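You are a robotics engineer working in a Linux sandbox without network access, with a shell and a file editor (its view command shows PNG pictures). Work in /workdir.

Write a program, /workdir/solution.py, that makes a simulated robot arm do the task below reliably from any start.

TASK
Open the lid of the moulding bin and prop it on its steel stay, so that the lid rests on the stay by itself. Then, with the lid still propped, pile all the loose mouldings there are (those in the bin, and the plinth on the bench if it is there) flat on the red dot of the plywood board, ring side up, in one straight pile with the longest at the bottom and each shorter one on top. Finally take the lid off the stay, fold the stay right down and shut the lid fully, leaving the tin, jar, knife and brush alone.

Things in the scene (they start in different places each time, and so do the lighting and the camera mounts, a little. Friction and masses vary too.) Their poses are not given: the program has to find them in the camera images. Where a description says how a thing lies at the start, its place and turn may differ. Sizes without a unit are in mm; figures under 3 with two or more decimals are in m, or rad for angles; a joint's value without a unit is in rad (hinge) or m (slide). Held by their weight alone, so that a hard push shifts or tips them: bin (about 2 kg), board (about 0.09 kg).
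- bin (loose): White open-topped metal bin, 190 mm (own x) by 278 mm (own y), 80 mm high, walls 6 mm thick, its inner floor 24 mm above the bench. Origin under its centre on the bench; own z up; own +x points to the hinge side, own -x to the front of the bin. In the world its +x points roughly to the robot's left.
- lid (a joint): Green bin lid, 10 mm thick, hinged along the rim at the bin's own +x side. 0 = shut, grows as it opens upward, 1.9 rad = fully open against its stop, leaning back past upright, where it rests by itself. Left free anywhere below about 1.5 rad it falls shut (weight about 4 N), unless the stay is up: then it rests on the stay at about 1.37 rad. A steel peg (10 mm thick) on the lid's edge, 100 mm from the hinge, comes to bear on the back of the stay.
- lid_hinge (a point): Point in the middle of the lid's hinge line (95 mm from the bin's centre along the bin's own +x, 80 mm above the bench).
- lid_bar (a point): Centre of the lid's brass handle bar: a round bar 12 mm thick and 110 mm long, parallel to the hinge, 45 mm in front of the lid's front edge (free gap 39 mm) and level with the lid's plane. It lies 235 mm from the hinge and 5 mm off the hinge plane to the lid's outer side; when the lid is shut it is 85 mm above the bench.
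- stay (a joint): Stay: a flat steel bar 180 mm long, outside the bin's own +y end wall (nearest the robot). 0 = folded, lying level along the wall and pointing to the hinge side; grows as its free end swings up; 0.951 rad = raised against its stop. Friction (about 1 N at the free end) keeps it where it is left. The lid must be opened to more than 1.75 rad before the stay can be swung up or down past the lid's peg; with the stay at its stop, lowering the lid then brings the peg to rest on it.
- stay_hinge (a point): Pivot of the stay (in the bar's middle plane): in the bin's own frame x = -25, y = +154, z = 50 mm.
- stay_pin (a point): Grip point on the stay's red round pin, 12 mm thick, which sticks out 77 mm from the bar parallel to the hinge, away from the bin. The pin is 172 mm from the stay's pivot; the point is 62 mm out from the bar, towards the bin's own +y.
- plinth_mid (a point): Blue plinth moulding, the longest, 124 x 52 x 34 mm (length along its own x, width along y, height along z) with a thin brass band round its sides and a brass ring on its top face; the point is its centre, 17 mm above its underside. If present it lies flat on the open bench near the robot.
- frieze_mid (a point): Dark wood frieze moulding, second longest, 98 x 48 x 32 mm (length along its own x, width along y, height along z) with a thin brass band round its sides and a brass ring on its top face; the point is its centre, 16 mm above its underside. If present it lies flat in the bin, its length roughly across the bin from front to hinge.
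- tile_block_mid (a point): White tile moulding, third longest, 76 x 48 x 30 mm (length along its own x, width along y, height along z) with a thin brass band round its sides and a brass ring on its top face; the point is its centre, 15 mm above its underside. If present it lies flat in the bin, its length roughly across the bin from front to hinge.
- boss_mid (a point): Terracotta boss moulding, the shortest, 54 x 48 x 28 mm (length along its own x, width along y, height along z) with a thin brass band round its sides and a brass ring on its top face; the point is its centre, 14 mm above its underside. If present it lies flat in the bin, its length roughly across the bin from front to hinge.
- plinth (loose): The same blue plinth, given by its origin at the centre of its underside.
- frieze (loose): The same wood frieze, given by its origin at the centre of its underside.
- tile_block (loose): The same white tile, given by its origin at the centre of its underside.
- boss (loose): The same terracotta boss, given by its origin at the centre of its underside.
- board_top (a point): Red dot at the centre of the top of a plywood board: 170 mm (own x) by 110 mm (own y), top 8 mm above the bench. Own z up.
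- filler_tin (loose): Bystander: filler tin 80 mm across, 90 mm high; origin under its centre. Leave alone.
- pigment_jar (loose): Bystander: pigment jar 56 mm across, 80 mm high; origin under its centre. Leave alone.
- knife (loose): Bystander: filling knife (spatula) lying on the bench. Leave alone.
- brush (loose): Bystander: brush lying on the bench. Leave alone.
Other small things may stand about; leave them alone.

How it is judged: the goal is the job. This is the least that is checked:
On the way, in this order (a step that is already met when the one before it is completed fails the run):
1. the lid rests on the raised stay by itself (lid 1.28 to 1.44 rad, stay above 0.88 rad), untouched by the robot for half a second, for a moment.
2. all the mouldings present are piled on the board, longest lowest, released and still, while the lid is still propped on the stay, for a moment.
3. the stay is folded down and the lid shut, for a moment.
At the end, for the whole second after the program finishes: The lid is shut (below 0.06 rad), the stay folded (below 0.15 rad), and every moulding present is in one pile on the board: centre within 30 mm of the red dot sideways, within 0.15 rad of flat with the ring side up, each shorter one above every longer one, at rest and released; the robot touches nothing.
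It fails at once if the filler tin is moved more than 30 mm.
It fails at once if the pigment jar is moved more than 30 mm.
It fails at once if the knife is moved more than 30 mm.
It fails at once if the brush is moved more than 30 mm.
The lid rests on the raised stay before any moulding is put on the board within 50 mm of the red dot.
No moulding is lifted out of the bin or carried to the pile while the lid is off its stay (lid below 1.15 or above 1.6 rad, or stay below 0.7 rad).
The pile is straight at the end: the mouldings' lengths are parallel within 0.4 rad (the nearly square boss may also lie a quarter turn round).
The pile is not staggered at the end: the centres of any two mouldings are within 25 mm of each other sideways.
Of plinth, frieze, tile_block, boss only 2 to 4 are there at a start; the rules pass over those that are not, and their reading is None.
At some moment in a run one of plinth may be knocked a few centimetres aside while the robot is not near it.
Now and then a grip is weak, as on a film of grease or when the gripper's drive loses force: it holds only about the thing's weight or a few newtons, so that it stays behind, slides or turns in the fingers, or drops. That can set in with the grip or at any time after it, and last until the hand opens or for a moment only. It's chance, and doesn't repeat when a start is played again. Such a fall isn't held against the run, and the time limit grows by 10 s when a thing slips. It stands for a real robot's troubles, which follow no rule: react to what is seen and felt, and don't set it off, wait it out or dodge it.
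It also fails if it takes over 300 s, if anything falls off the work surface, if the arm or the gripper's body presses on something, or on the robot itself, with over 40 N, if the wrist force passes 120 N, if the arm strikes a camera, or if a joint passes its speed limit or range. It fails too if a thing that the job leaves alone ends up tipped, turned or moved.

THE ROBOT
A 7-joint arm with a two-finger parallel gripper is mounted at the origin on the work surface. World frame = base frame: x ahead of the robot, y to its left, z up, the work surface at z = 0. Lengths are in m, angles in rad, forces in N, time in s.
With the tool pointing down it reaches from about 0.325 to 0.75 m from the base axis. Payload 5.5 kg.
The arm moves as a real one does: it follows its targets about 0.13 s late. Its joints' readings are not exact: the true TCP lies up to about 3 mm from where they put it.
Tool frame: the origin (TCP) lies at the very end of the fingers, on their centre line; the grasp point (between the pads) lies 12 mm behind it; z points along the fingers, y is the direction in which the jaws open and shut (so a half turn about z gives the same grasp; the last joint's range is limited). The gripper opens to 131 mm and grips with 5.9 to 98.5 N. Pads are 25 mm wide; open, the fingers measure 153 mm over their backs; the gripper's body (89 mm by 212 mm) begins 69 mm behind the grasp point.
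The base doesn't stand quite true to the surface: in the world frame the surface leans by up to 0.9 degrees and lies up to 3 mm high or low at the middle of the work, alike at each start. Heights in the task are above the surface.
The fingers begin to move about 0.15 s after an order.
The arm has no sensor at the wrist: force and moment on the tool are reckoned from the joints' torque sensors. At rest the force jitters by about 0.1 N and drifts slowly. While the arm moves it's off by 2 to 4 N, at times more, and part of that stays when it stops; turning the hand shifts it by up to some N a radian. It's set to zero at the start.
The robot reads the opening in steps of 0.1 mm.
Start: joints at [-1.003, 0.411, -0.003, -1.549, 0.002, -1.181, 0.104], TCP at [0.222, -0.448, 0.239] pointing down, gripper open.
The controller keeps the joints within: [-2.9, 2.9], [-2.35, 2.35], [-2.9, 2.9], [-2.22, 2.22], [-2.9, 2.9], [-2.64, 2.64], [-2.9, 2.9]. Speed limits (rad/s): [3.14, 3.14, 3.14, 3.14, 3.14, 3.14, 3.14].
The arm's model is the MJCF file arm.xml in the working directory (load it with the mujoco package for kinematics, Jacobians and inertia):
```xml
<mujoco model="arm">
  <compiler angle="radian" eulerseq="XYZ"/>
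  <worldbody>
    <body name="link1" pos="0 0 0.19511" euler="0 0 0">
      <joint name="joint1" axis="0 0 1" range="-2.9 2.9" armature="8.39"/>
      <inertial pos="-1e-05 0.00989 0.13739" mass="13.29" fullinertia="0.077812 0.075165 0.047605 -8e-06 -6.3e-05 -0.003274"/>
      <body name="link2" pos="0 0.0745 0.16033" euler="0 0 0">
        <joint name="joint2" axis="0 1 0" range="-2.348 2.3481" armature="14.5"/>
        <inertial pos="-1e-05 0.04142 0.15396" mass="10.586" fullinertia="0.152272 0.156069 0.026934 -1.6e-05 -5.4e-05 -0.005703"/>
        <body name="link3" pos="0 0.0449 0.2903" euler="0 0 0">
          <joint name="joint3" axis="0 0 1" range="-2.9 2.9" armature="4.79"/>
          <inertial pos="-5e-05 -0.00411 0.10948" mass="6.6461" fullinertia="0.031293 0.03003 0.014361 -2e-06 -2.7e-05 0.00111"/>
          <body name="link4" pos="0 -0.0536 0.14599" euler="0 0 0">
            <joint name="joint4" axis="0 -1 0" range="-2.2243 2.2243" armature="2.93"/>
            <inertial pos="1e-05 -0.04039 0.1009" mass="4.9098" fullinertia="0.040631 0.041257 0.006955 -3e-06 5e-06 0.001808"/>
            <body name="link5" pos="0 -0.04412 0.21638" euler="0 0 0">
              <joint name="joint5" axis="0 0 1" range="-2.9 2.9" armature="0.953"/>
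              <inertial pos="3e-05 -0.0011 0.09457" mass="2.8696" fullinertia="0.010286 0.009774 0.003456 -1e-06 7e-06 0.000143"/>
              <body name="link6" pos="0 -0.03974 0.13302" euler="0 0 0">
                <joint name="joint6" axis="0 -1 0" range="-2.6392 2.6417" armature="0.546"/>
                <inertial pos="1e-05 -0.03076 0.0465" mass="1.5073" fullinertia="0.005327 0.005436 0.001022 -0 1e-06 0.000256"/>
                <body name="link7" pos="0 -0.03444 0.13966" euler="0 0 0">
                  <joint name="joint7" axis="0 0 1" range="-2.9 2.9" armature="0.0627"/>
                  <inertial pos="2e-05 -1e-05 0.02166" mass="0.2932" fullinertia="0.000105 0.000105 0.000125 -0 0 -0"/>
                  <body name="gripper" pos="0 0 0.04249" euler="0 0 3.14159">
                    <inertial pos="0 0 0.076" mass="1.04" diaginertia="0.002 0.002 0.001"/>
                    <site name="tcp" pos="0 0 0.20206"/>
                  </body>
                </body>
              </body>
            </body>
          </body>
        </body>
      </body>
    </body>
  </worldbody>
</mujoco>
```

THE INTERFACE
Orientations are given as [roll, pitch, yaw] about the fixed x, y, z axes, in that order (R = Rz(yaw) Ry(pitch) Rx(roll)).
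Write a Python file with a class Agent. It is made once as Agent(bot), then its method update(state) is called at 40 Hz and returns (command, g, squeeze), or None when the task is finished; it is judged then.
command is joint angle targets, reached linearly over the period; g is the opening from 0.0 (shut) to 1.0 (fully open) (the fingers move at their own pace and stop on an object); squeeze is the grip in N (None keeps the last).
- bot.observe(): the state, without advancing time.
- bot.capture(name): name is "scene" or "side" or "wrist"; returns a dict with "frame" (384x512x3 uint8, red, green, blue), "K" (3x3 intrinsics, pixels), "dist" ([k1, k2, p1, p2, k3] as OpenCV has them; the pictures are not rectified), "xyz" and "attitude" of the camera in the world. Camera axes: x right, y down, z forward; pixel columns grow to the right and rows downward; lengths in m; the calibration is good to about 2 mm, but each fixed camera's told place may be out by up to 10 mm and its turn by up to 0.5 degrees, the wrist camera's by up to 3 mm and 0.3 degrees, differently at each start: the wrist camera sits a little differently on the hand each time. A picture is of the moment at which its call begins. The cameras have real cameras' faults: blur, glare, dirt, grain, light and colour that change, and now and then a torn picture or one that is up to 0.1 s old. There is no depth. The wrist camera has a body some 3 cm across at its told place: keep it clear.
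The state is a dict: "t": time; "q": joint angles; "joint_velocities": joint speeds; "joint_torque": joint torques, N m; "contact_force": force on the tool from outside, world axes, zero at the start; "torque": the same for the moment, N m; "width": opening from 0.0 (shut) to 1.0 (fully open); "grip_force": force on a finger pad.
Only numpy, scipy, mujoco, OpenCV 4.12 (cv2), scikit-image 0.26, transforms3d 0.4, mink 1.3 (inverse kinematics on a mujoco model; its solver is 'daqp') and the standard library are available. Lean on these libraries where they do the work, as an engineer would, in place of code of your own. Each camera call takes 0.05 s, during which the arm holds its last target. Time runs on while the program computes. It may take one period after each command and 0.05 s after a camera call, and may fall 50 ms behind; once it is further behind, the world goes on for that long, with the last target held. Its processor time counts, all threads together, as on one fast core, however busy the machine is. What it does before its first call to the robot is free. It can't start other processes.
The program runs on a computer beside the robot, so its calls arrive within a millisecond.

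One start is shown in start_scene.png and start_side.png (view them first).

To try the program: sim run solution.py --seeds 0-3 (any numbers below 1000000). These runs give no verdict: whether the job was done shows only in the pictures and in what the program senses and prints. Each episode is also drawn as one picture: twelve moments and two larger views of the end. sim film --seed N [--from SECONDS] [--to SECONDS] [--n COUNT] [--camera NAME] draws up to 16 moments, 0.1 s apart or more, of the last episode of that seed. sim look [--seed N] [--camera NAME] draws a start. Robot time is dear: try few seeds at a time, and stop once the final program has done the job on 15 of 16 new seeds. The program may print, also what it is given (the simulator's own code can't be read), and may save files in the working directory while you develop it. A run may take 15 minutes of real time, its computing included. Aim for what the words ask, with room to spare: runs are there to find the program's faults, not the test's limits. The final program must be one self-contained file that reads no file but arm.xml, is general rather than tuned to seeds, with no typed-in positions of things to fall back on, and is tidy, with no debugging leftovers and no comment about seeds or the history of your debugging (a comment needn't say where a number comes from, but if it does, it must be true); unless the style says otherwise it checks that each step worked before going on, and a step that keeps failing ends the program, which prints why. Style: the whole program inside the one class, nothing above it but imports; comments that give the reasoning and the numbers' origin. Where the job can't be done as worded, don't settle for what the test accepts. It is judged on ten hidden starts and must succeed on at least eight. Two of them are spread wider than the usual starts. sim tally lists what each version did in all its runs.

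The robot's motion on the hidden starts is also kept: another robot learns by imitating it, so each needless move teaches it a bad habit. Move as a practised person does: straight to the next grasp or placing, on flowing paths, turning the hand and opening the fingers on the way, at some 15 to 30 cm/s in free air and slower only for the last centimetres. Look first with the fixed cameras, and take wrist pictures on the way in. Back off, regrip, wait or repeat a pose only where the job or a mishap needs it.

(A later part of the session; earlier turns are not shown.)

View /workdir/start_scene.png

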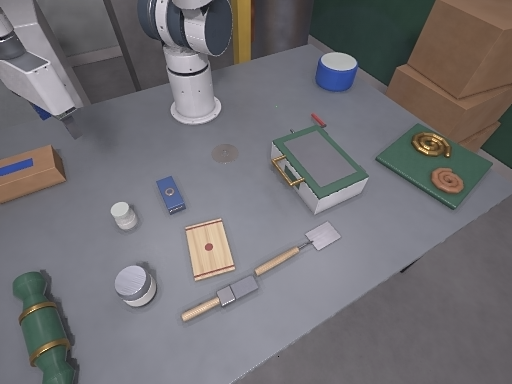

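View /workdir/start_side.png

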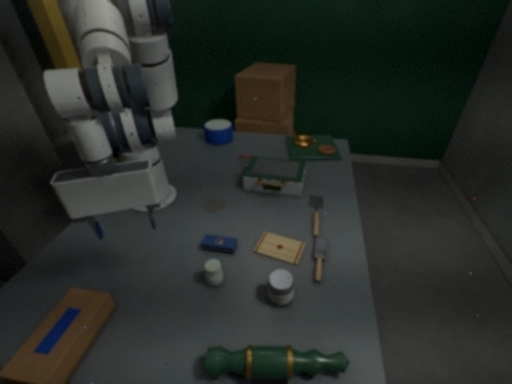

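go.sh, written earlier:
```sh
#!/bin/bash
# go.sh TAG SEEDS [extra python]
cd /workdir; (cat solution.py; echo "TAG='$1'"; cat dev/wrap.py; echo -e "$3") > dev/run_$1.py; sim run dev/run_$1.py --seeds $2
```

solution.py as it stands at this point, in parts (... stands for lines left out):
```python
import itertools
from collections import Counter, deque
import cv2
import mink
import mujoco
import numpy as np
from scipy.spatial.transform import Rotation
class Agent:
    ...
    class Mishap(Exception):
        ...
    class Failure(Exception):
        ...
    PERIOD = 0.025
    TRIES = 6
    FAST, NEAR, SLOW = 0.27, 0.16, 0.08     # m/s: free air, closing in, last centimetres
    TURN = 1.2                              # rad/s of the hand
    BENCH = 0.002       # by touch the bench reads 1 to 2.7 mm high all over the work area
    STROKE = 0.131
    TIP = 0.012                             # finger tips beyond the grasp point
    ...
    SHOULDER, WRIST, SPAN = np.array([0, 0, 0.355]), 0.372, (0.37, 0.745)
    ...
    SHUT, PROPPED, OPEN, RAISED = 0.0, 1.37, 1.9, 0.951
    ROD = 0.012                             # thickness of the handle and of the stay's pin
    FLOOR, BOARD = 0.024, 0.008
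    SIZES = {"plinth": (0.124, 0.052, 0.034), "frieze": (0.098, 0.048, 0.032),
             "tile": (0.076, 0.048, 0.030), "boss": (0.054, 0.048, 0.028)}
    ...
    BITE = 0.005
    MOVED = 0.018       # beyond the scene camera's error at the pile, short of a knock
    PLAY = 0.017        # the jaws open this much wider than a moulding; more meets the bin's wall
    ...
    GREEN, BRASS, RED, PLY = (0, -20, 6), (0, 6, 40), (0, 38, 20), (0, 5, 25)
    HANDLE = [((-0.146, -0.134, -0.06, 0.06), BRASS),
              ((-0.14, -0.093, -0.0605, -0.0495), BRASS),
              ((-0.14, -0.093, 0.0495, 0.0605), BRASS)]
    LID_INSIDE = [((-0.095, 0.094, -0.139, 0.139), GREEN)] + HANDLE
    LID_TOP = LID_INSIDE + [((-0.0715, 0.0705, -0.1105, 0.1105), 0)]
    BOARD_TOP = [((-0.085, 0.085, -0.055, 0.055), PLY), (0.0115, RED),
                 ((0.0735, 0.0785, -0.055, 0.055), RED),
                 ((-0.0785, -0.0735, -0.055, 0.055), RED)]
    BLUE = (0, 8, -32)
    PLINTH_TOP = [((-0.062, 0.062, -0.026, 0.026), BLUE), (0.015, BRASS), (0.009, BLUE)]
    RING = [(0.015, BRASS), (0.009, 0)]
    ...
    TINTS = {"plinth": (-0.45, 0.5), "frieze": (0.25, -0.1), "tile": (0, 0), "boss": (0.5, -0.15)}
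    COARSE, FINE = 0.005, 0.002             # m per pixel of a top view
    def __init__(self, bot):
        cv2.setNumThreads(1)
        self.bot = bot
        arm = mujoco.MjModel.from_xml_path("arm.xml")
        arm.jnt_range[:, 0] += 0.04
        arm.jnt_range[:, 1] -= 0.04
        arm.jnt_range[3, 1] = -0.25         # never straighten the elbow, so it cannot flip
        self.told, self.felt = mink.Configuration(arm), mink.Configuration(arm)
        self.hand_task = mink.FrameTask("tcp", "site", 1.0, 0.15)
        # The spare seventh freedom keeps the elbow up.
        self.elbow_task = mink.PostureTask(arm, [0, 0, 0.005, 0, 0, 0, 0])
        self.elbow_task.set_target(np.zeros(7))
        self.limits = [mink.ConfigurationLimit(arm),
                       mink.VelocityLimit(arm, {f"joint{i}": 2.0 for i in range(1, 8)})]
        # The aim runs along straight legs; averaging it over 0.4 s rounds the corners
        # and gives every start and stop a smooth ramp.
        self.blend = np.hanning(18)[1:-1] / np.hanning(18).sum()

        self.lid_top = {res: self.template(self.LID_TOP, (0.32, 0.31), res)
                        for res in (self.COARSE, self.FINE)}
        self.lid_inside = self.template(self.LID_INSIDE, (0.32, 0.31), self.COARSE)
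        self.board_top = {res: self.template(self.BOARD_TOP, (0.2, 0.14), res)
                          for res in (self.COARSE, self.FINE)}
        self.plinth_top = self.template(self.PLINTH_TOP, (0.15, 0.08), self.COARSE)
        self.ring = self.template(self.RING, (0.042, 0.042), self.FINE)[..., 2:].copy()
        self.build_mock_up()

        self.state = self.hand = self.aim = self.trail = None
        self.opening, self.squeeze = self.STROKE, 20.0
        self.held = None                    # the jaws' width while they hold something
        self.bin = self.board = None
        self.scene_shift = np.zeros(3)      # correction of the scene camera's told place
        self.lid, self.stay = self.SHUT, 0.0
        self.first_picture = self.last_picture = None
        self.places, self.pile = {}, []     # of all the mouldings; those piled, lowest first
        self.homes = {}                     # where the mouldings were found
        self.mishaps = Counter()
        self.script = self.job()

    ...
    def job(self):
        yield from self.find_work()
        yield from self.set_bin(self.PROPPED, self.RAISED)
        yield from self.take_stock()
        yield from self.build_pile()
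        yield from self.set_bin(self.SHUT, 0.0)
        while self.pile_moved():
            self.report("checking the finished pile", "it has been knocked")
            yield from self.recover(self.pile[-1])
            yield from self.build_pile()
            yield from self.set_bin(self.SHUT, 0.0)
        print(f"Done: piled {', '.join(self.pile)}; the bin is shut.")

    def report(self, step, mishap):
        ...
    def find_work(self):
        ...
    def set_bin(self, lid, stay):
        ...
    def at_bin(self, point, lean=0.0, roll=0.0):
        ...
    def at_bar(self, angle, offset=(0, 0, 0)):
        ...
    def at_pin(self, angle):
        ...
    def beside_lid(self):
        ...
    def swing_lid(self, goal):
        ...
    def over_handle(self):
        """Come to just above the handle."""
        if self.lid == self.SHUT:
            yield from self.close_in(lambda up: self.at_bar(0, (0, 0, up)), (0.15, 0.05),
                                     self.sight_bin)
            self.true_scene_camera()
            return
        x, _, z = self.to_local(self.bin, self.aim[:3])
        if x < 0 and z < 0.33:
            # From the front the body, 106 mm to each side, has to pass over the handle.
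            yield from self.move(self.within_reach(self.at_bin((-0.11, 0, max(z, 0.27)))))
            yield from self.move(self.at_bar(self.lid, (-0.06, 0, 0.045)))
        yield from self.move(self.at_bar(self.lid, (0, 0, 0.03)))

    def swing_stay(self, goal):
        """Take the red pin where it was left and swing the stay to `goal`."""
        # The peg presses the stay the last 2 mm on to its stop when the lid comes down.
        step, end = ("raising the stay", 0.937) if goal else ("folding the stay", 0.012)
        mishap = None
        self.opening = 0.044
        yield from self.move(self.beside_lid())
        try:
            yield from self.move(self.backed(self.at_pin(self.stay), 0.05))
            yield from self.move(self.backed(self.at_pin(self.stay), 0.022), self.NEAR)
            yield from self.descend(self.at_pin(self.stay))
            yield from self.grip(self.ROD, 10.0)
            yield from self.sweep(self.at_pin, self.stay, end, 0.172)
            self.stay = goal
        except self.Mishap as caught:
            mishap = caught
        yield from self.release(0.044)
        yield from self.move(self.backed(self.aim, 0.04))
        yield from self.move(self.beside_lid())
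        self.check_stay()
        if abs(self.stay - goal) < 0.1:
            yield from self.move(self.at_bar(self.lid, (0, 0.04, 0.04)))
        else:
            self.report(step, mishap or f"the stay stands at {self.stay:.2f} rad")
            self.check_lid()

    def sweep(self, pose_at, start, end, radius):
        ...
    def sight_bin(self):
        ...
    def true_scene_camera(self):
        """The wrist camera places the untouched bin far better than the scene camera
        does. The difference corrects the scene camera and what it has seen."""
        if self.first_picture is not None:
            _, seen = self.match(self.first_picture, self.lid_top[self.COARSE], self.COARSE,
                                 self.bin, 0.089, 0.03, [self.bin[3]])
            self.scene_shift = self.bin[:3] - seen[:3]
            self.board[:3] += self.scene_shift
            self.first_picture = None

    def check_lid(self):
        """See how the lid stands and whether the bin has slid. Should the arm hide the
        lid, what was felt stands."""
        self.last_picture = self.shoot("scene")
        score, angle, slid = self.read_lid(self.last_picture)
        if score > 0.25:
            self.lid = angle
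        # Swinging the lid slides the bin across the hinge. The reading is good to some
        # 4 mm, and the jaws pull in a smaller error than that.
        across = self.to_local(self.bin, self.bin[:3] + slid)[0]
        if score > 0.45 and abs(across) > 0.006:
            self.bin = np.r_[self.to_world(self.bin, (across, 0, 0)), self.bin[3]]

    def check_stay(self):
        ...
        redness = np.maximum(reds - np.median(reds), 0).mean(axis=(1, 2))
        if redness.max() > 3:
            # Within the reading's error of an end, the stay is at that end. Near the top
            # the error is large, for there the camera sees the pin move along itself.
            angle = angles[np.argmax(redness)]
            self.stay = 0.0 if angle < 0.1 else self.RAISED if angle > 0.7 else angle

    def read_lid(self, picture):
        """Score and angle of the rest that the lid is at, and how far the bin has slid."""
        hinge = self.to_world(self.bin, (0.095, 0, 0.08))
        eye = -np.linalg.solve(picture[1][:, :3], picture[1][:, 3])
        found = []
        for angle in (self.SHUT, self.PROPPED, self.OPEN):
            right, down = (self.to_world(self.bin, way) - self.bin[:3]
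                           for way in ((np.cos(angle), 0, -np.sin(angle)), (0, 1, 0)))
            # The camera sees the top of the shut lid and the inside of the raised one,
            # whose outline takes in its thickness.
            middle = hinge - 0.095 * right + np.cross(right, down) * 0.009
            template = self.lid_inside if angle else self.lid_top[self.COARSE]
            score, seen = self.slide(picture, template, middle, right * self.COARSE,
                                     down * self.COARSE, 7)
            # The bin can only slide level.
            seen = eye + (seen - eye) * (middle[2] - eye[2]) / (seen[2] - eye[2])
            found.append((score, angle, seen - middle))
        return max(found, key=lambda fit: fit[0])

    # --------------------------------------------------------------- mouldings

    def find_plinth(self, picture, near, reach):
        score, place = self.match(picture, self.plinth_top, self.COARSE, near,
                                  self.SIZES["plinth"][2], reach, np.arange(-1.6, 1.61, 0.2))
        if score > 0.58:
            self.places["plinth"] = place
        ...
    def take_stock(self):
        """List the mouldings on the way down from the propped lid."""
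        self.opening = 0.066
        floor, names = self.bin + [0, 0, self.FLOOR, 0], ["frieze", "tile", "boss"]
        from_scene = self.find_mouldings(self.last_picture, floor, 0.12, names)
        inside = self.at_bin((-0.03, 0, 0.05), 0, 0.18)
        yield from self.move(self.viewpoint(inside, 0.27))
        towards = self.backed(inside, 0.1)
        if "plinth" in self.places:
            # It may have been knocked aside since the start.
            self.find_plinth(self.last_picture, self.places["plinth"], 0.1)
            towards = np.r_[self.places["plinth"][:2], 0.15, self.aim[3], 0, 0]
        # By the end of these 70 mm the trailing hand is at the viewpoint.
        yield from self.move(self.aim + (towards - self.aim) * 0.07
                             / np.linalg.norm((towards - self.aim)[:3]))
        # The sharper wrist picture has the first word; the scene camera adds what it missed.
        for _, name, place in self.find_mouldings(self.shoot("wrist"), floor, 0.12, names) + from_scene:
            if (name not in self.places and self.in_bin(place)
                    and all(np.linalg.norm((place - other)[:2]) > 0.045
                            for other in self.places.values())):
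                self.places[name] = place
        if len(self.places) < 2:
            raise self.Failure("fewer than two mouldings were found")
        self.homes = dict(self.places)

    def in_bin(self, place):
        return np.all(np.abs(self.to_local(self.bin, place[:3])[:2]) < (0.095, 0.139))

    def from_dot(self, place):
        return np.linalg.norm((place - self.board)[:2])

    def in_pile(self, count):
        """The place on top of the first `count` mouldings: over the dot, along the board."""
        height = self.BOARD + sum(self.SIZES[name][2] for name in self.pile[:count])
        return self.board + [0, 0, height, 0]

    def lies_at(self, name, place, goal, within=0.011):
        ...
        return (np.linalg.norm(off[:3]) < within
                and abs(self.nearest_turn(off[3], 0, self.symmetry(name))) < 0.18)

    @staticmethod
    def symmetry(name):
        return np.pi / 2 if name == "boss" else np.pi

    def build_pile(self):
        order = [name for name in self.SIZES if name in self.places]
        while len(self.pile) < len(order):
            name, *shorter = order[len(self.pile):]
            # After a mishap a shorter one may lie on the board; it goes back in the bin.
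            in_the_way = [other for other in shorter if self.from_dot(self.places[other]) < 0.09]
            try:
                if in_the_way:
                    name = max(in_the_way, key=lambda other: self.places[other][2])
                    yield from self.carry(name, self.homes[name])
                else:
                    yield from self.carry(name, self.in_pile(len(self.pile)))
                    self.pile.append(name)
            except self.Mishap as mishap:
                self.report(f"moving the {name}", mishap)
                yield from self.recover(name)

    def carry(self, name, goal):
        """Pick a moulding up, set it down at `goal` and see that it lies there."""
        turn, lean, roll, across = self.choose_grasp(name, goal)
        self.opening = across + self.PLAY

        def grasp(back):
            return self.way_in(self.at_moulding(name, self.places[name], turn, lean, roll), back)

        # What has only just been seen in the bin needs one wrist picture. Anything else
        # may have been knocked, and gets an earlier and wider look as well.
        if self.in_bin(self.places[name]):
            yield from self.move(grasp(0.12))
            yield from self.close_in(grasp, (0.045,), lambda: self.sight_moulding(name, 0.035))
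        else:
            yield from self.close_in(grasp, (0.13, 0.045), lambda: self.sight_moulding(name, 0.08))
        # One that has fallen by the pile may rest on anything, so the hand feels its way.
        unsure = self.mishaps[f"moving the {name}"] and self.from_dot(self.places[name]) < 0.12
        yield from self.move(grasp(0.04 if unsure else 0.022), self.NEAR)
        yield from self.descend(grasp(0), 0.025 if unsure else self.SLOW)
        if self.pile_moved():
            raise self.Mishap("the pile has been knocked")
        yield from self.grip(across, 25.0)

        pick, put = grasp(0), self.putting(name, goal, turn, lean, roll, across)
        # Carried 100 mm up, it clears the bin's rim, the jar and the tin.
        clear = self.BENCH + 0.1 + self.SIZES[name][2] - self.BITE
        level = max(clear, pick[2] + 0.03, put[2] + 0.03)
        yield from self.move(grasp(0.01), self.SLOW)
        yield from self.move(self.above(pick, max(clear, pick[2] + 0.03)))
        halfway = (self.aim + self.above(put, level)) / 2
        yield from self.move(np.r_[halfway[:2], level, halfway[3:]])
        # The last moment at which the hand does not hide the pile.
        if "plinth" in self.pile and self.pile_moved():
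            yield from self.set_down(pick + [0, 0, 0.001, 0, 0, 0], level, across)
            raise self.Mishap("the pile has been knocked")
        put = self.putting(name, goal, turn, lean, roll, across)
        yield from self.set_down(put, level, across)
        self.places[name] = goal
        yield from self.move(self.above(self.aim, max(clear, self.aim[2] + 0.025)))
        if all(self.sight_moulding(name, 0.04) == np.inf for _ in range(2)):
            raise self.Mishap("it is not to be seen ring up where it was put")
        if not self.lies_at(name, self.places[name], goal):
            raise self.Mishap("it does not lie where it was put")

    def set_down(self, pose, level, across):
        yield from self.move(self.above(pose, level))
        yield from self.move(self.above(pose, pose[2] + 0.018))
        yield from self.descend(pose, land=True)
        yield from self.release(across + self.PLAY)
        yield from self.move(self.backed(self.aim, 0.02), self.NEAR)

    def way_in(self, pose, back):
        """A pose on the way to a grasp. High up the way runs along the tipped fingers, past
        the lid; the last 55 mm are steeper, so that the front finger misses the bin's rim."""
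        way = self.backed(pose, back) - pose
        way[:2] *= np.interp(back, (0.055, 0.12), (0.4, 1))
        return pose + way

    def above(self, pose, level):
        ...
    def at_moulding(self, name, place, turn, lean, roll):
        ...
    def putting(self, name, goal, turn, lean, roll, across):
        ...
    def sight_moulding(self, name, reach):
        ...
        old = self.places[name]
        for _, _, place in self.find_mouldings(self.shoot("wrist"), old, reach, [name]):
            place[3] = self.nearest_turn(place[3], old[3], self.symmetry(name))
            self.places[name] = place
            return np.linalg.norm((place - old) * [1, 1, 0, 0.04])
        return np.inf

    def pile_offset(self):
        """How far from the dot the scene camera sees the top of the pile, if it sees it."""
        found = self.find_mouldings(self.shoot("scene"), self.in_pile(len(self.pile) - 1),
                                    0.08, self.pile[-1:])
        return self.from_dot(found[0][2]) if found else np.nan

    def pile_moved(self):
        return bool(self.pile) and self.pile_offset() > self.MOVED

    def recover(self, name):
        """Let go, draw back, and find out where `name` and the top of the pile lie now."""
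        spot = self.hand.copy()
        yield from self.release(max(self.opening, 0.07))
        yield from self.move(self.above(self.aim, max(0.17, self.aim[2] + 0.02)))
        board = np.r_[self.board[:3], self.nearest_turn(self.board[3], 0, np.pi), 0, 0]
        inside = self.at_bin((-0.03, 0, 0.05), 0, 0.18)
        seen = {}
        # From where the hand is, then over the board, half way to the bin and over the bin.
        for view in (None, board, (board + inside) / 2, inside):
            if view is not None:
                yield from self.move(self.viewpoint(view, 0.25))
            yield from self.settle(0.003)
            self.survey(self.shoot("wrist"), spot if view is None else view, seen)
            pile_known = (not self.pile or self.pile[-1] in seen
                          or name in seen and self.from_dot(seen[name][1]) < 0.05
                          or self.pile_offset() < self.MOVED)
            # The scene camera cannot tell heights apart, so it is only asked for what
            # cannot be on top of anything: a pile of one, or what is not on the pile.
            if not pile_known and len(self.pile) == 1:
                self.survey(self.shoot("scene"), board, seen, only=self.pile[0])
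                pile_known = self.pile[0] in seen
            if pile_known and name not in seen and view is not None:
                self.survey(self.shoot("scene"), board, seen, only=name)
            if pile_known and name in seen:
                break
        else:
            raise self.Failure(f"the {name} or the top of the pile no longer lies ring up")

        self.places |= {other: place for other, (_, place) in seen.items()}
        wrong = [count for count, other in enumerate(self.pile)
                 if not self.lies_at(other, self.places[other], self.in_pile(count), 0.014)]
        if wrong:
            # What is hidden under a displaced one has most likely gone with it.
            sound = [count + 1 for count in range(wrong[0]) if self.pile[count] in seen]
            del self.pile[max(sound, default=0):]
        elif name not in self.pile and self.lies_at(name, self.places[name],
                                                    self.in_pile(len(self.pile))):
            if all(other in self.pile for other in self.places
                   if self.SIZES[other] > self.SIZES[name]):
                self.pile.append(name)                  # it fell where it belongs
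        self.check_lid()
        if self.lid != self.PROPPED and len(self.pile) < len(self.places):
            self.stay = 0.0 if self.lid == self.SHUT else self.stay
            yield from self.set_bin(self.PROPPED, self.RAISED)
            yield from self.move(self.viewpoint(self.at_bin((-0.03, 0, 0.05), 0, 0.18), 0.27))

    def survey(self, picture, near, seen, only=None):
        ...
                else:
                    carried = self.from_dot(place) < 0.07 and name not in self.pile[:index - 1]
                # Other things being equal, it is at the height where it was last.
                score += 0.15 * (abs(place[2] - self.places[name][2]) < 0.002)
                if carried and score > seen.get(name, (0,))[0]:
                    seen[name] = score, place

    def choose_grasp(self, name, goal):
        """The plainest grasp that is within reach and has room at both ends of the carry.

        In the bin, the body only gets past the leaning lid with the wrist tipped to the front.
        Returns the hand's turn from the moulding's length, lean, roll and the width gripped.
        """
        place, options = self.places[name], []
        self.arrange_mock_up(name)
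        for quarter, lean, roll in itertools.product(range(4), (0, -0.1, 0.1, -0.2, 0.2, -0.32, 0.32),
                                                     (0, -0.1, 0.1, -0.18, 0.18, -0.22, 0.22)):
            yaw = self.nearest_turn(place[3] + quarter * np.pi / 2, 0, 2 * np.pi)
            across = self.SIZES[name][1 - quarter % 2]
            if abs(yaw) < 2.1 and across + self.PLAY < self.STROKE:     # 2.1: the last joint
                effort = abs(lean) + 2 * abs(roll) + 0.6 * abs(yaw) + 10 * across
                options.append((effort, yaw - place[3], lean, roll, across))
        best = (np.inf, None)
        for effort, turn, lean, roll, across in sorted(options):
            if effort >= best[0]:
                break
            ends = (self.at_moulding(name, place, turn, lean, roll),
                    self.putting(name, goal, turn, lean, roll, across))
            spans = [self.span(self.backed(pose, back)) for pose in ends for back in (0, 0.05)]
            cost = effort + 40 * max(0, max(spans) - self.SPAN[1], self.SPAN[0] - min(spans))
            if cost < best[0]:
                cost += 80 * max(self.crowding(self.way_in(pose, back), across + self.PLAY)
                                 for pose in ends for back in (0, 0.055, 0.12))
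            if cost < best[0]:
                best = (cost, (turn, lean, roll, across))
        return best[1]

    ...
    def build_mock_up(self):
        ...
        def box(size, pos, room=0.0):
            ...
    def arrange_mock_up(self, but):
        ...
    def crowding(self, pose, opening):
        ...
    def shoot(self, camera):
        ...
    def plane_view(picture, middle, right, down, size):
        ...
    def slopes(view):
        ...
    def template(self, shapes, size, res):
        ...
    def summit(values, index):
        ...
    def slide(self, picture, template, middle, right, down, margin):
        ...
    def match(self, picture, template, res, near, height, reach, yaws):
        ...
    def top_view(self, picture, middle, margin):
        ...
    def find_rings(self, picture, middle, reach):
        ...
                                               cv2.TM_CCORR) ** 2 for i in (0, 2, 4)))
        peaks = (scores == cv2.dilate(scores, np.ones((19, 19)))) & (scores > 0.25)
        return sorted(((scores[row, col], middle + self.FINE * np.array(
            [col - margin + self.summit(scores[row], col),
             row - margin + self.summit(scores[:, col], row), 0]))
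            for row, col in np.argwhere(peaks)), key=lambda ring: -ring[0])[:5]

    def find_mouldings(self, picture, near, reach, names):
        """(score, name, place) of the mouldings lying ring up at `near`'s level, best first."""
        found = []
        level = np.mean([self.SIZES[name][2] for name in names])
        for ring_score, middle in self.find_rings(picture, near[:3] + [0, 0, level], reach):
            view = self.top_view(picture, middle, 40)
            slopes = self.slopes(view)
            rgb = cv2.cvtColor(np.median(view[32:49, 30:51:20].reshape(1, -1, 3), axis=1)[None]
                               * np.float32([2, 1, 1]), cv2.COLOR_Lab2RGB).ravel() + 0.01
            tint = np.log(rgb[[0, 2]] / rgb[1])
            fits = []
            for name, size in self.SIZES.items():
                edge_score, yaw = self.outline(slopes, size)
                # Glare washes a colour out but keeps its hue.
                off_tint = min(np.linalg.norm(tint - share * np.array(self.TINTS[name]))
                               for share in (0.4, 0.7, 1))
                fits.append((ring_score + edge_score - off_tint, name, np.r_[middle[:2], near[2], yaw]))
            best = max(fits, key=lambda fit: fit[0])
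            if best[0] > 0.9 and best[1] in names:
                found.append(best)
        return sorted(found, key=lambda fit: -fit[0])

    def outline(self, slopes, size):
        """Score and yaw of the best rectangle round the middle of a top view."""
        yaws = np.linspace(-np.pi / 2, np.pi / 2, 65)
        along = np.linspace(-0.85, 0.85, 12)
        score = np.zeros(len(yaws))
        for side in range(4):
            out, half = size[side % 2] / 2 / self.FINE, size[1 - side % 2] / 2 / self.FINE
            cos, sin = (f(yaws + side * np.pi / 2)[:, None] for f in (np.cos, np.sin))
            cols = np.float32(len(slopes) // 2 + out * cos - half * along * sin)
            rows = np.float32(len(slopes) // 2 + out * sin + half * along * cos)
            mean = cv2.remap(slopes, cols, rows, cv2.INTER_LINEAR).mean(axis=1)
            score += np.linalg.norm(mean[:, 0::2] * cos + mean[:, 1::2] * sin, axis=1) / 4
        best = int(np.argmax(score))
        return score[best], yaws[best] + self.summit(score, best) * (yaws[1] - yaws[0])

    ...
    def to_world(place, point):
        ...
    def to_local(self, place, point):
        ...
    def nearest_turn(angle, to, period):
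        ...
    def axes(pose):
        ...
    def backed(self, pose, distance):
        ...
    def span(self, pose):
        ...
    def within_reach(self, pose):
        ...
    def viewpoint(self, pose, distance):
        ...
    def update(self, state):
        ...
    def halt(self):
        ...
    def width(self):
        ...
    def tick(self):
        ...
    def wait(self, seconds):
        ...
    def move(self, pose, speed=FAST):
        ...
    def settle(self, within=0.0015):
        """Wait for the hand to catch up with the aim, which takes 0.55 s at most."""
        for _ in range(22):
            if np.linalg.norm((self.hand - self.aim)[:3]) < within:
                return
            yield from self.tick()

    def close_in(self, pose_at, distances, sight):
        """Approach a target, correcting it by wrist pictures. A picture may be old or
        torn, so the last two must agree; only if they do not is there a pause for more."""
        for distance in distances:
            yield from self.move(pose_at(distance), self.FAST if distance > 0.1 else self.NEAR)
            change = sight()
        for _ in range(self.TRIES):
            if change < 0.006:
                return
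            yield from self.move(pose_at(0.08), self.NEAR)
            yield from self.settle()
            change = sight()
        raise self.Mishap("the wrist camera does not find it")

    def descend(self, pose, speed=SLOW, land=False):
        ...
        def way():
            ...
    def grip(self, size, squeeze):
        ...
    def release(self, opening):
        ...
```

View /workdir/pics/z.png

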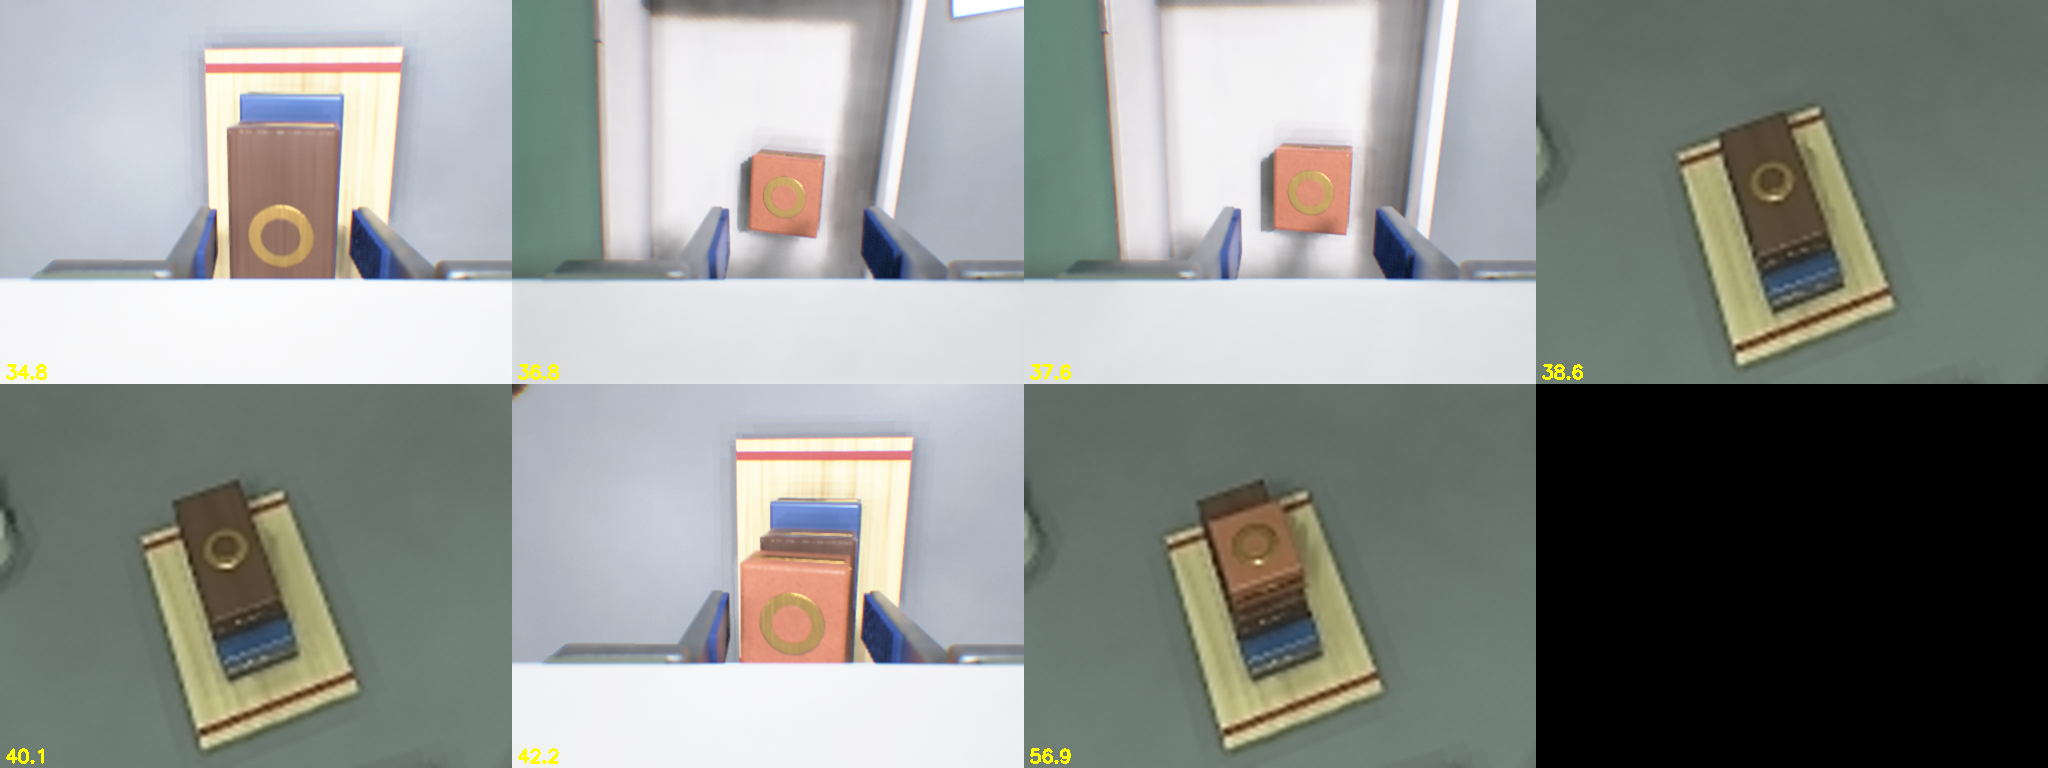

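```bash
cd /workdir; python - <<'E'
s=open('solution.py').read()
def rep(x,y):
    global s
    assert s.count(x)==1,(s.count(x),x)
    s=s.replace(x,y)
def between(x,y,new):
    global s
    a=s.index(x); b=s.index(y,a); s=s[:a]+new+s[b:]
# job
rep("        while self.pile_moved():\n","        while self.pile_moved(0.024):      # of the 30 mm allowed\n")
# lid reading
between("        score, angle, slid = self.read_lid(self.last_picture)","        # Swinging the lid",'''        fits = {angle: self.read_lid(self.last_picture, angle)
                for angle in (self.SHUT, self.PROPPED, self.OPEN)}
        self.lid = max(fits, key=lambda angle: fits[angle][0] + 0.15 * (angle == self.lid))
        score, slid = fits[self.lid]
''')
between("    def read_lid","    # --------------------------------------------------------------- mouldings",'''    def read_lid(self, picture, angle):
        """How well a lid at this angle fits the picture, and how far the bin has then slid."""
        right, down = (self.to_world(self.bin, way) - self.bin[:3]
                       for way in ((np.cos(angle), 0, -np.sin(angle)), (0, 1, 0)))
        # The camera sees the top of the shut lid and the inside of the raised one. Even
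        # then the outline takes in the thickness, so both are matched near the outer face.
        middle = (self.to_world(self.bin, (0.095, 0, 0.08)) - 0.095 * right
                  + 0.009 * np.cross(right, down))
        score, seen = self.slide(picture, self.lid_inside if angle else self.lid_top[self.COARSE],
                                 middle, right * self.COARSE, down * self.COARSE, 7)
        # The bin can only slide level, so follow the line of sight back to that height.
        eye = -np.linalg.solve(picture[1][:, :3], picture[1][:, 3])
        return score, eye + (seen - eye) * (middle[2] - eye[2]) / (seen[2] - eye[2]) - middle

''')
rep("""            self.board[:3] += self.scene_shift
""","""            self.board[:3] += self.scene_shift
            self.dot_in_scene = self.board.copy()
""")
rep("""        self.bin = self.board = None
""","""        self.bin = self.board = self.dot_in_scene = None
""")
rep("""        self.homes = {} ""","""        self.off_dot = np.zeros(4)          # how far a light knock has shifted the pile
        self.homes = {} """)
rep("return self.board + [0, 0, height, 0]","return self.board + self.off_dot + [0, 0, height, 0]")
# stock
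between("        # The sharper wrist picture","    def in_bin",'''        # The sharper wrist picture has the first word; the scene camera adds what it missed.
        self.note_new(self.in_bin_view(self.shoot("wrist")) + from_scene)
        if len(self.places) < 2:
            raise self.Failure("fewer than two mouldings were found")

    def in_bin_view(self, picture):
        found = self.find_mouldings(picture, self.bin + [0, 0, self.FLOOR, 0], 0.12,
                                    ["frieze", "tile", "boss"])
        return [fit for fit in found if self.in_bin(fit[2])]

    def note_new(self, found):
        for _, name, place in found:
            if name not in self.places and all(np.linalg.norm((place - other)[:2]) > 0.045
                                               for other in self.places.values()):
                self.places[name] = self.homes[name] = place

''')
rep("""        floor, names = self.bin + [0, 0, self.FLOOR, 0], ["frieze", "tile", "boss"]
        from_scene = self.find_mouldings(self.last_picture, floor, 0.12, names)
        inside = self.at_bin((-0.03, 0, 0.05), 0, 0.18)
""","""        from_scene, inside = self.in_bin_view(self.last_picture), self.inside()
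""")
rep("        inside = self.at_bin((-0.03, 0, 0.05), 0, 0.18)\n        seen","        inside = self.inside()\n        seen")
rep("self.viewpoint(self.at_bin((-0.03, 0, 0.05), 0, 0.18), 0.27)","self.viewpoint(self.inside(), 0.27)")
rep("    def in_bin_view(",'''    def inside(self):
        """A hand pose in the front half of the bin, tipped parallel to the propped lid."""
        return self.at_bin((-0.03, 0, 0.05), 0, 0.18)

    def in_bin_view(''')
between("    def build_pile","            name, *shorter",'''    def build_pile(self):
        """Pile all that is known, then look into the bin on the way to the handle."""
        while len(self.pile) < len(self.places):
            order = [name for name in self.SIZES if name in self.places]
            while self.pile != order[:len(self.pile)]:      # a longer one has turned up
                self.pile.pop()
''')
rep("""                yield from self.recover(name)

    def carry""","""                yield from self.recover(name)
            if len(self.pile) == len(self.places):
                yield from self.up_the_front()
                # True mouldings score 1.8 and more from here, other things about 1.
                self.note_new(fit for fit in self.in_bin_view(self.shoot("wrist")) if fit[0] > 1.6)
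                if len(self.pile) < len(self.places):
                    yield from self.move(self.viewpoint(self.inside(), 0.27))

    def carry""")
between("        x, _, z = self.to_local","    def swing_stay",'''        x, _, z = self.to_local(self.bin, self.aim[:3])
        if x < 0 and z < 0.33:
            yield from self.up_the_front()
        yield from self.move(self.at_bar(self.lid, (0, 0, 0.03)))

    def up_the_front(self):
        """Rise in front of the raised lid. The body, 106 mm to each side of the fingers,
        must be above the handle before the hand comes over the bin."""
        yield from self.move(self.within_reach(self.at_bin((-0.11, 0, 0.27))))
        yield from self.move(self.at_bar(self.PROPPED, (-0.06, 0, 0.045)))

''')
# carry
rep("lambda: self.sight_moulding(name, 0.035))","0.012,\n                                     lambda: self.sight_moulding(name, 0.035))")
rep("lambda: self.sight_moulding(name, 0.08))","0.012,\n                                     lambda: self.sight_moulding(name, 0.08))")
rep("(0.15, 0.05),\n                                     self.sight_bin)","(0.15, 0.05),\n                                     0.007, self.sight_bin)")
rep("def close_in(self, pose_at, distances, sight):","def close_in(self, pose_at, distances, within, sight):")
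rep("if change < 0.006:","if change < within:")
rep("yield from self.carry(name, self.homes[name])","yield from self.carry(name, lambda: self.homes[name])")
rep("yield from self.carry(name, self.in_pile(len(self.pile)))","yield from self.carry(name, lambda: self.in_pile(len(self.pile)))")
rep('''        """Pick a moulding up, set it down at `goal` and see that it lies there."""
        turn, lean, roll, across = self.choose_grasp(name, goal)''','''        """Pick a moulding up, set it down at `goal()` and see that it lies there."""
        turn, lean, roll, across = self.choose_grasp(name, goal())''')
between("        pick, put = grasp(0)","    def way_in",'''        def put():
            return self.putting(name, goal(), turn, lean, roll, across)

        # Carried 100 mm up, it clears the bin's rim, the jar and the tin.
        pick, clear = grasp(0), self.BENCH + 0.1 + self.SIZES[name][2] - self.BITE
        level = max(clear, pick[2] + 0.03, put()[2] + 0.03)
        yield from self.move(grasp(0.01), self.SLOW)
        yield from self.move(self.above(pick, max(clear, pick[2] + 0.03)))
        halfway = (self.aim + self.above(put(), level)) / 2
        yield from self.move(np.r_[halfway[:2], level, halfway[3:]])
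        # The last moment at which the hand does not hide the pile.
        if "plinth" in self.pile and self.pile_moved(self.MOVED):
            yield from self.move(self.above(pick, level))
            yield from self.set_down(pick + [0, 0, 0.001, 0, 0, 0], across)
            raise self.Mishap("the pile has been knocked")
        yield from self.move(self.above(put(), level))
        if not self.pile and not self.in_bin(goal()):
            self.sight_board()
        yield from self.set_down(put(), across)
        self.places[name] = goal()
        yield from self.move(self.above(self.aim, max(clear, self.aim[2] + 0.025)))
        if all(self.sight_moulding(name, 0.04) == np.inf for _ in range(2)):
            raise self.Mishap("it is not to be seen ring up where it was put")
        if not self.lies_at(name, self.places[name], goal()):
            raise self.Mishap("it does not lie where it was put")

    def set_down(self, pose, across):
        yield from self.move(self.above(pose, pose[2] + 0.018))
        yield from self.descend(pose, land=True)
        yield from self.release(across + self.PLAY)
        yield from self.move(self.backed(self.aim, 0.02), self.NEAR)

''')
rep("        if self.pile_moved():\n","        if self.pile_moved(self.MOVED):\n")
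between("    def pile_offset","    def recover",'''    def sight_board(self):
        """Place the dot by the wrist camera, which sees past the held moulding. A picture
        taken at speed may be old, so each camera's word counts only if the two agree."""
        score, place = self.match(self.shoot("wrist"), self.board_top[self.FINE], self.FINE,
                                  self.board, self.BOARD, 0.02, [self.board[3]])
        if score > 0.35 and self.from_dot(place) < 0.012:
            self.board = place

    def pile_offset(self):
        """How far the scene camera sees the top of the pile from where it saw the dot;
        None if it does not see it."""
        top = self.pile[-1]
        for _, _, place in self.find_mouldings(self.shoot("scene"),
                                               self.in_pile(len(self.pile) - 1), 0.08, [top]):
            off = place - self.dot_in_scene
            return np.array([off[0], off[1], 0, self.nearest_turn(off[3], 0, self.symmetry(top))])
        return None

    def pile_moved(self, limit):
        """Whether the pile has been knocked too far. After a light knock, one that stands
        out from the camera's error, the pile goes on where it is now."""
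        off = self.pile_offset() if self.pile else None
        if off is None:
            return False
        if np.linalg.norm(off[:2]) > limit or abs(off[3]) > 0.25:
            return True
        if np.linalg.norm((off - self.off_dot)[:2]) > 0.009:
            self.off_dot[:2] = off[:2]
            self.places |= {name: self.in_pile(count) for count, name in enumerate(self.pile)}
        return False

''')
rep("""                          or self.pile_offset() < self.MOVED)
""","""                          or self.pile_stands())
""")
rep("    def recover(",'''    def pile_stands(self):
        off = self.pile_offset()
        return (off is not None and np.linalg.norm((off - self.off_dot)[:2]) < 0.01
                and abs(off[3]) < 0.25)

    def recover(''')
rep("""            del self.pile[max(sound, default=0):]
""","""            del self.pile[max(sound, default=0):]
            self.off_dot *= bool(self.pile)
""")
# classification
between("    def find_mouldings","    def outline",'''    def find_mouldings(self, picture, near, reach, names):
        """(score, name, place) of the mouldings lying ring up at `near`'s level, best first.

        Each ring is given to the moulding whose outline and colour fit best. The ones
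        asked for get the benefit of the doubt, since the hand may hide an end.
        """
        found = []
        level = np.mean([self.SIZES[name][2] for name in names])
        for ring_score, middle in self.find_rings(picture, near[:3] + [0, 0, level], reach):
            view = self.top_view(picture, middle, 40)
            slopes = self.slopes(view)
            colour = np.median(view[self.round_ring], axis=0) * np.float32([2, 1, 1])
            rgb = cv2.cvtColor(colour[None, None], cv2.COLOR_Lab2RGB).ravel() + 0.01
            tint = np.log(rgb[[0, 2]] / rgb[1])
            # Only the tile is as light as the bin round it.
            dark = max(0, 0.9 - colour[0] / 2 / np.percentile(view[..., 0], 75))
            fits = []
            for name, size in self.SIZES.items():
                edge_score, yaw = self.outline(slopes, size)
                # Glare washes a colour out but keeps its hue.
                off_colour = min(np.linalg.norm(tint - share * np.array(self.TINTS[name]))
                                 for share in (0.4, 0.7, 1)) + 0.5 * dark * (name == "tile")
                fits.append((ring_score + edge_score - off_colour + 0.2 * (name in names),
                             name, np.r_[middle[:2], near[2], yaw]))
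            best = max(fits, key=lambda fit: fit[0])
            if best[0] > 1.2 and best[1] in names:
                found.append(best)
        return sorted(found, key=lambda fit: -fit[0])

''')
rep("""        self.build_mock_up()

""","""        radius = np.hypot(*np.mgrid[-40:41, -40:41]) * self.FINE
        self.round_ring = (radius > 0.018) & (radius < 0.022)   # on the top of any moulding
        self.build_mock_up()

""")
open('solution.py','w').write(s)
w=open('dev/wrap.py').read()
a=w.index("    def read_lid"); b=w.index("    def choose_grasp")
w=w[:a]+'''    def read_lid(s,p,a):
        r=super().read_lid(p,a)
        if a==0: s.note.append('%.1f lid'%s.state['t'])
        s.note[-1]+=' %.2f'%r[0]; return r
    def pile_offset(s):
        r=super().pile_offset(); s.note.append('po %s'%(None if r is None else (1000*r[[0,1,3]]).round())); return r
    def sight_board(s):
        b=s.board.copy(); super().sight_board(); s.note.append('board %s'%((s.board-b)[:2]*1000).round())
'''+w[b:]
open('dev/wrap.py','w').write(w)
E
python -m pyflakes solution.py
cat > dev/x2.py <<'E'
class Agent(Agent):
    """dev only: let go of a moulding in mid-carry, at a share of the way to the pile"""
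    done=set(); start=None
    def carry(s,name,goal):
        s.cur=name; s.start=s.places[name].copy(); s.goal=goal(); return super().carry(name,goal)
    def update(s,st):
        r=super().update(st)
        if r is None: return r
        if s.held and s.held>.03 and s.cur not in s.done and s.hand[2]>.09:
            f=np.linalg.norm((s.hand-s.start)[:2])/np.linalg.norm((s.goal-s.start)[:2])
            if f>SHARE[s.cur]: s.done.add(s.cur); s.until=st['t']+.25; print('DROP',s.cur,st['t'])
        if st['t']<getattr(s,'until',0): return r[0],(s.width()+.002)/.131 if st['t']<s.until-.2 else .056/.131,r[2]
        return r
E
dev/go.sh f 3,8,12,22 "SHARE=dict(plinth=.5,frieze=.3,tile=.65,boss=.85)
$(cat dev/x2.py)"
```

```text
seed 3: stopped at 20.15 s: the program stopped with an error, or used up its computing time (20.15 s, 0.42 s of it while the program computed)
  peaks (forces smoothed over 0.04 s; joint_speed as a share of its limit): {'wrist_N': 14.56, 'joint_speed': 0.35}
  printed:
    Traceback (most recent call last):
      File "/workdir/dev/run_f.py", line 1062, in update
        f=np.linalg.norm((s.hand-s.start)[:2])/np.linalg.norm((s.goal-s.start)[:2])
                          ~~~~~~^~~~~~~~
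    ValueError: operands could not be broadcast together with shapes (6,) (4,) 
seed 8: stopped at 19.72 s: the program stopped with an error, or used up its computing time (19.72 s, 0.42 s of it while the program computed)
  peaks (forces smoothed over 0.04 s; joint_speed as a share of its limit): {'wrist_N': 12.95, 'joint_speed': 0.44}
  printed:
    Traceback (most recent call last):
      File "/workdir/dev/run_f.py", line 1062, in update
        f=np.linalg.norm((s.hand-s.start)[:2])/np.linalg.norm((s.goal-s.start)[:2])
                          ~~~~~~^~~~~~~~
    ValueError: operands could not be broadcast together with shapes (6,) (4,) 
seed 12: stopped at 19.92 s: the program stopped with an error, or used up its computing time (19.92 s, 0.45 s of it while the program computed)
  peaks (forces smoothed over 0.04 s; joint_speed as a share of its limit): {'wrist_N': 13.34, 'joint_speed': 0.23}
  printed:
    Traceback (most recent call last):
      File "/workdir/dev/run_f.py", line 1062, in update
        f=np.linalg.norm((s.hand-s.start)[:2])/np.linalg.norm((s.goal-s.start)[:2])
                          ~~~~~~^~~~~~~~
    ValueError: operands could not be broadcast together with shapes (6,) (4,) 
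seed 22: stopped at 19.11 s: the program stopped with an error, or used up its computing time (19.11 s, 0.48 s of it while the program computed)
  peaks (forces smoothed over 0.04 s; joint_speed as a share of its limit): {'wrist_N': 13.45, 'joint_speed': 0.4}
  printed:
    Traceback (most recent call last):
      File "/workdir/dev/run_f.py", line 1062, in update
        f=np.linalg.norm((s.hand-s.start)[:2])/np.linalg.norm((s.goal-s.start)[:2])
                          ~~~~~~^~~~~~~~
    ValueError: operands could not be broadcast together with shapes (6,) (4,) 
seed 3 drawn, picture: /workdir/pics/film_55_3.png
seed 8 drawn, picture: /workdir/pics/film_55_8.png
seed 12 drawn, picture: /workdir/pics/film_55_12.png
seed 22 drawn, picture: /workdir/pics/film_55_22.png
4 run
```

```bash
cd /workdir; sed -i 's/(s.hand-s.start)\[:2\]/s.hand[:2]-s.start[:2]/' dev/x2.py; dev/go.sh f 3,8,12,22 "SHARE=dict(plinth=.5,frieze=.3,tile=.65,boss=.85)
$(cat dev/x2.py)"
```

```text
seed 3: ran (62.13 s, 0.5 s of it while the program computed)
  peaks (forces smoothed over 0.04 s; joint_speed as a share of its limit): {'wrist_N': 39.21, 'joint_speed': 0.48}
  printed:
    DROP plinth 20.725
    21.2 s, moving the plinth: it slipped out of the fingers
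    DROP frieze 32.75
    33.2 s, moving the frieze: it slipped out of the fingers
    DROP boss 45.025
    Done: piled plinth, frieze, boss; the bin is shut.
    log f 3 b4; b2; 8.0 lid 0.12 0.36 0.67; 16.0 lid 0.10 0.57 0.29; 
       16.7 plinth [-367.  153.    0.] [0.   0.   0.   0.05]; s4; s1; board [-1. -6.]; off [-56.  40.   0. 292.]; 22.6 lid 0.10 0.61 0.26; 
       22.6 plinth [-451.   69.    8.] [0.   0.   0.   0.05]; s5; s0; board [0. 0.]; w 51.9 Fz -5; s1; off [ 1.  0.  0. -4.]; 
       28.2 frieze [-35.   1.  24.] [ 0.   -0.1   0.18  0.05]; s1; po [ 1. -1. -1.]; po [ 1. -1.  0.]; off [-2. -3.  0. 37.]; off [  23.  214.  -42. -690.]; 34.2 lid 0.11 0.60 0.26; 
       34.2 frieze [-278.  -15.    0.] [0.   0.   0.   0.05]; s1; s1; po [ 1. -1. -4.]; po [ 1. -1. -2.]; w 47.8 Fz -3; s1; off [ 1. -0.  0. 13.]; 
       39.4 boss [-33.  80.  24.] [ 0.   -0.1   0.18  0.05]; s1; po [-13.  -2.   3.]; po [-13.  -2.   4.]; w 48.7 Fz 22; s6; off [-4.  5.  0.  7.]; 50.7 lid 0.17 0.38 0.71; 60.7 lid 0.67 0.12 0.20; po [-15.   2.  23.]
seed 8: ran (63.18 s, 0.53 s of it while the program computed)
  peaks (forces smoothed over 0.04 s; joint_speed as a share of its limit): {'wrist_N': 42.59, 'joint_speed': 0.44}
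  printed:
    DROP plinth 20.275
    20.8 s, moving the plinth: it slipped out of the fingers
    29.9 s, moving the tile: the pile has been knocked
    DROP tile 40.85
    41.9 s, moving the tile: it does not lie where it was put
    Done: piled plinth, tile; the bin is shut.
    log f 8 b12; b6; 7.8 lid 0.22 0.45 0.87; 15.7 lid 0.19 0.81 0.31; 
       16.4 plinth [-338.   98.    0.] [0.   0.   0.   0.05]; s5; s1; board [ 4. -1.]; off [-46.  34.   0. 324.]; 22.1 lid 0.17 0.87 0.35; 
       22.1 plinth [-194.   19.    8.] [0.   0.   0.   0.05]; s3; s1; board [-1. -3.]; w 51.9 Fz -1; s1; off [ 0.  1.  0. -9.]; 
       27.8 tile [-23. -70.  24.] [0.   0.   0.22 0.05]; s3; po [21. 37.  2.]; po [21. 37.  1.]; off [14. 43.  0.  3.]; 31.2 lid 0.18 0.27 0.15; 
       31.2 plinth [-190.  -40.    8.] [0.   0.   0.   0.05]; s8; s0; board [0. 0.]; w 51.9 Fz -2; s1; off [ -0.   0.   0. -11.]; 
       37.2 tile [-22. -72.  24.] [0.   0.   0.22 0.05]; s0; po [-0. -2. -7.]; po [-0. -2. -4.]; w 50.8 Fz 107; s23; off [  5. -20.   0. 223.]; off [ -0.   0.   0. -11.]; off [  3. -15.   0. 137.]; 42.7 lid 0.18 0.87 0.35; 
       42.7 tile [-248.  -27.   42.] [0.   0.   0.   0.05]; s1; s1; po None; po None; w 47.8 Fz -2; s2; off [ 1.  2.  0. 23.]; 51.9 lid 0.20 0.44 0.94; 61.8 lid 0.65 0.05 0.19; po [ 1.  0. -3.]
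seed 12: ran (56.23 s, 0.53 s of it while the program computed)
  peaks (forces smoothed over 0.04 s; joint_speed as a share of its limit): {'wrist_N': 44.07, 'joint_speed': 0.34}
  printed:
    DROP plinth 20.4
    20.9 s, moving the plinth: it slipped out of the fingers
    DROP boss 33.25
    34.2 s, moving the boss: it does not lie where it was put
    Done: piled plinth, boss; the bin is shut.
    log f 12 b9; b5; 8.1 lid 0.14 0.44 0.81; 16.1 lid 0.16 0.86 0.38; 
       16.8 plinth [-249.   80.    0.] [0.   0.   0.   0.05]; s1; s1; board [ 3. -7.]; off [ -29.  -21.    0. -379.]; 22.3 lid 0.16 0.89 0.38; 
       22.3 plinth [-452.   19.    8.] [0.   0.   0.   0.05]; s4; s1; board [0. 2.]; w 51.9 Fz -3; s1; off [ 0. -0.  0. 13.]; 
       28.1 boss [-24.  86.  24.] [0.   0.   0.22 0.05]; s1; po [ 1.  1. 11.]; po [ 1.  1. 13.]; w 55.9 Fz 89; s15; off [ -2. -14.   0.  -0.]; off [ 0. -0.  0. 13.]; off [   2.   -3.    0. -253.]; 35.0 lid 0.16 0.87 0.37; 
       35.0 boss [-429.  -12.   42.] [0.   0.   0.   0.05]; s1; s0; po None; po None; w 48.0 Fz -1; s1; off [ 1.  0.  0. 33.]; 44.9 lid 0.19 0.47 0.90; 54.8 lid 0.63 0.06 0.15; po [  2.   1. -30.]
seed 22: ran (51.88 s, 0.9 s of it while the program computed)
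  peaks (forces smoothed over 0.04 s; joint_speed as a share of its limit): {'wrist_N': 18.58, 'joint_speed': 0.4}
  printed:
    DROP frieze 19.625
    20.1 s, moving the frieze: it slipped out of the fingers
    DROP boss 30.675
    31.6 s, moving the boss: it is not to be seen ring up where it was put
    35.4 s, moving the boss: the wrist camera does not find it
    39.1 s, moving the boss: the wrist camera does not find it
    42.9 s, moving the boss: the wrist camera does not find it
    46.6 s, moving the boss: the wrist camera does not find it
    50.3 s, moving the boss: the wrist camera does not find it
    Stopped: moving the boss failed 6 times
    log f 22 b7; b3; 7.9 lid 0.12 0.35 0.68; 15.8 lid 0.09 0.55 0.24; 
       16.5 frieze [-34. -78.  24.] [0.   0.   0.18 0.05]; s1; off [ 32. 151.  -8.  37.]; 21.0 lid 0.09 0.59 0.23; 
       21.0 frieze [-213.  -14.    0.] [0.   0.   0.   0.05]; s1; s1; board [ 0. -2.]; w 47.8 Fz -1; s2; off [-1. -1.  0. 10.]; 
       26.1 boss [-36.   0.  24.] [0.   0.   0.18 0.05]; s6; po [ -2.  -1. -17.]; w 55.9 Fz 22; sinf; sinf; off [ -4.  49.   0. -53.]; 33.2 lid 0.11 0.59 0.22; 
       33.2 boss [-314.   32.    8.] [-1.57  0.    0.18  0.05]; sinf; sinf; sinf; sinf; sinf; sinf; sinf; sinf; off [  -9.   50.    0. 1330.]; 37.0 lid 0.11 0.59 0.22; 
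       37.0 boss [-314.   32.    8.] [-1.57  0.    0.18  0.05]; sinf; sinf; sinf; sinf; sinf; sinf; sinf; sinf; off [  -9.   50.    0. 1329.]; 40.8 lid 0.11 0.59 0.22; 
       40.8 boss [-314.   32.    8.] [-1.57  0.    0.18  0.05]; sinf; sinf; sinf; sinf; sinf; sinf; sinf; sinf; off [  -9.   50.    0. 1344.]; 44.5 lid 0.11 0.59 0.22; 
       44.5 boss [-314.   32.    8.] [-1.57  0.    0.18  0.05]; sinf; sinf; sinf; sinf; sinf; sinf; sinf; sinf; off [  -9.   50.    0. 1335.]; 48.2 lid 0.10 0.59 0.22; 
       48.2 boss [-314.   32.    8.] [-1.57  0.    0.18  0.05]; sinf; sinf; sinf; sinf; sinf; sinf; sinf; sinf
seed 3 drawn, picture: /workdir/pics/film_59_3.png
seed 8 drawn, picture: /workdir/pics/film_59_8.png
seed 12 drawn, picture: /workdir/pics/film_59_12.png
seed 22 drawn, picture: /workdir/pics/film_59_22.png
4 run
```

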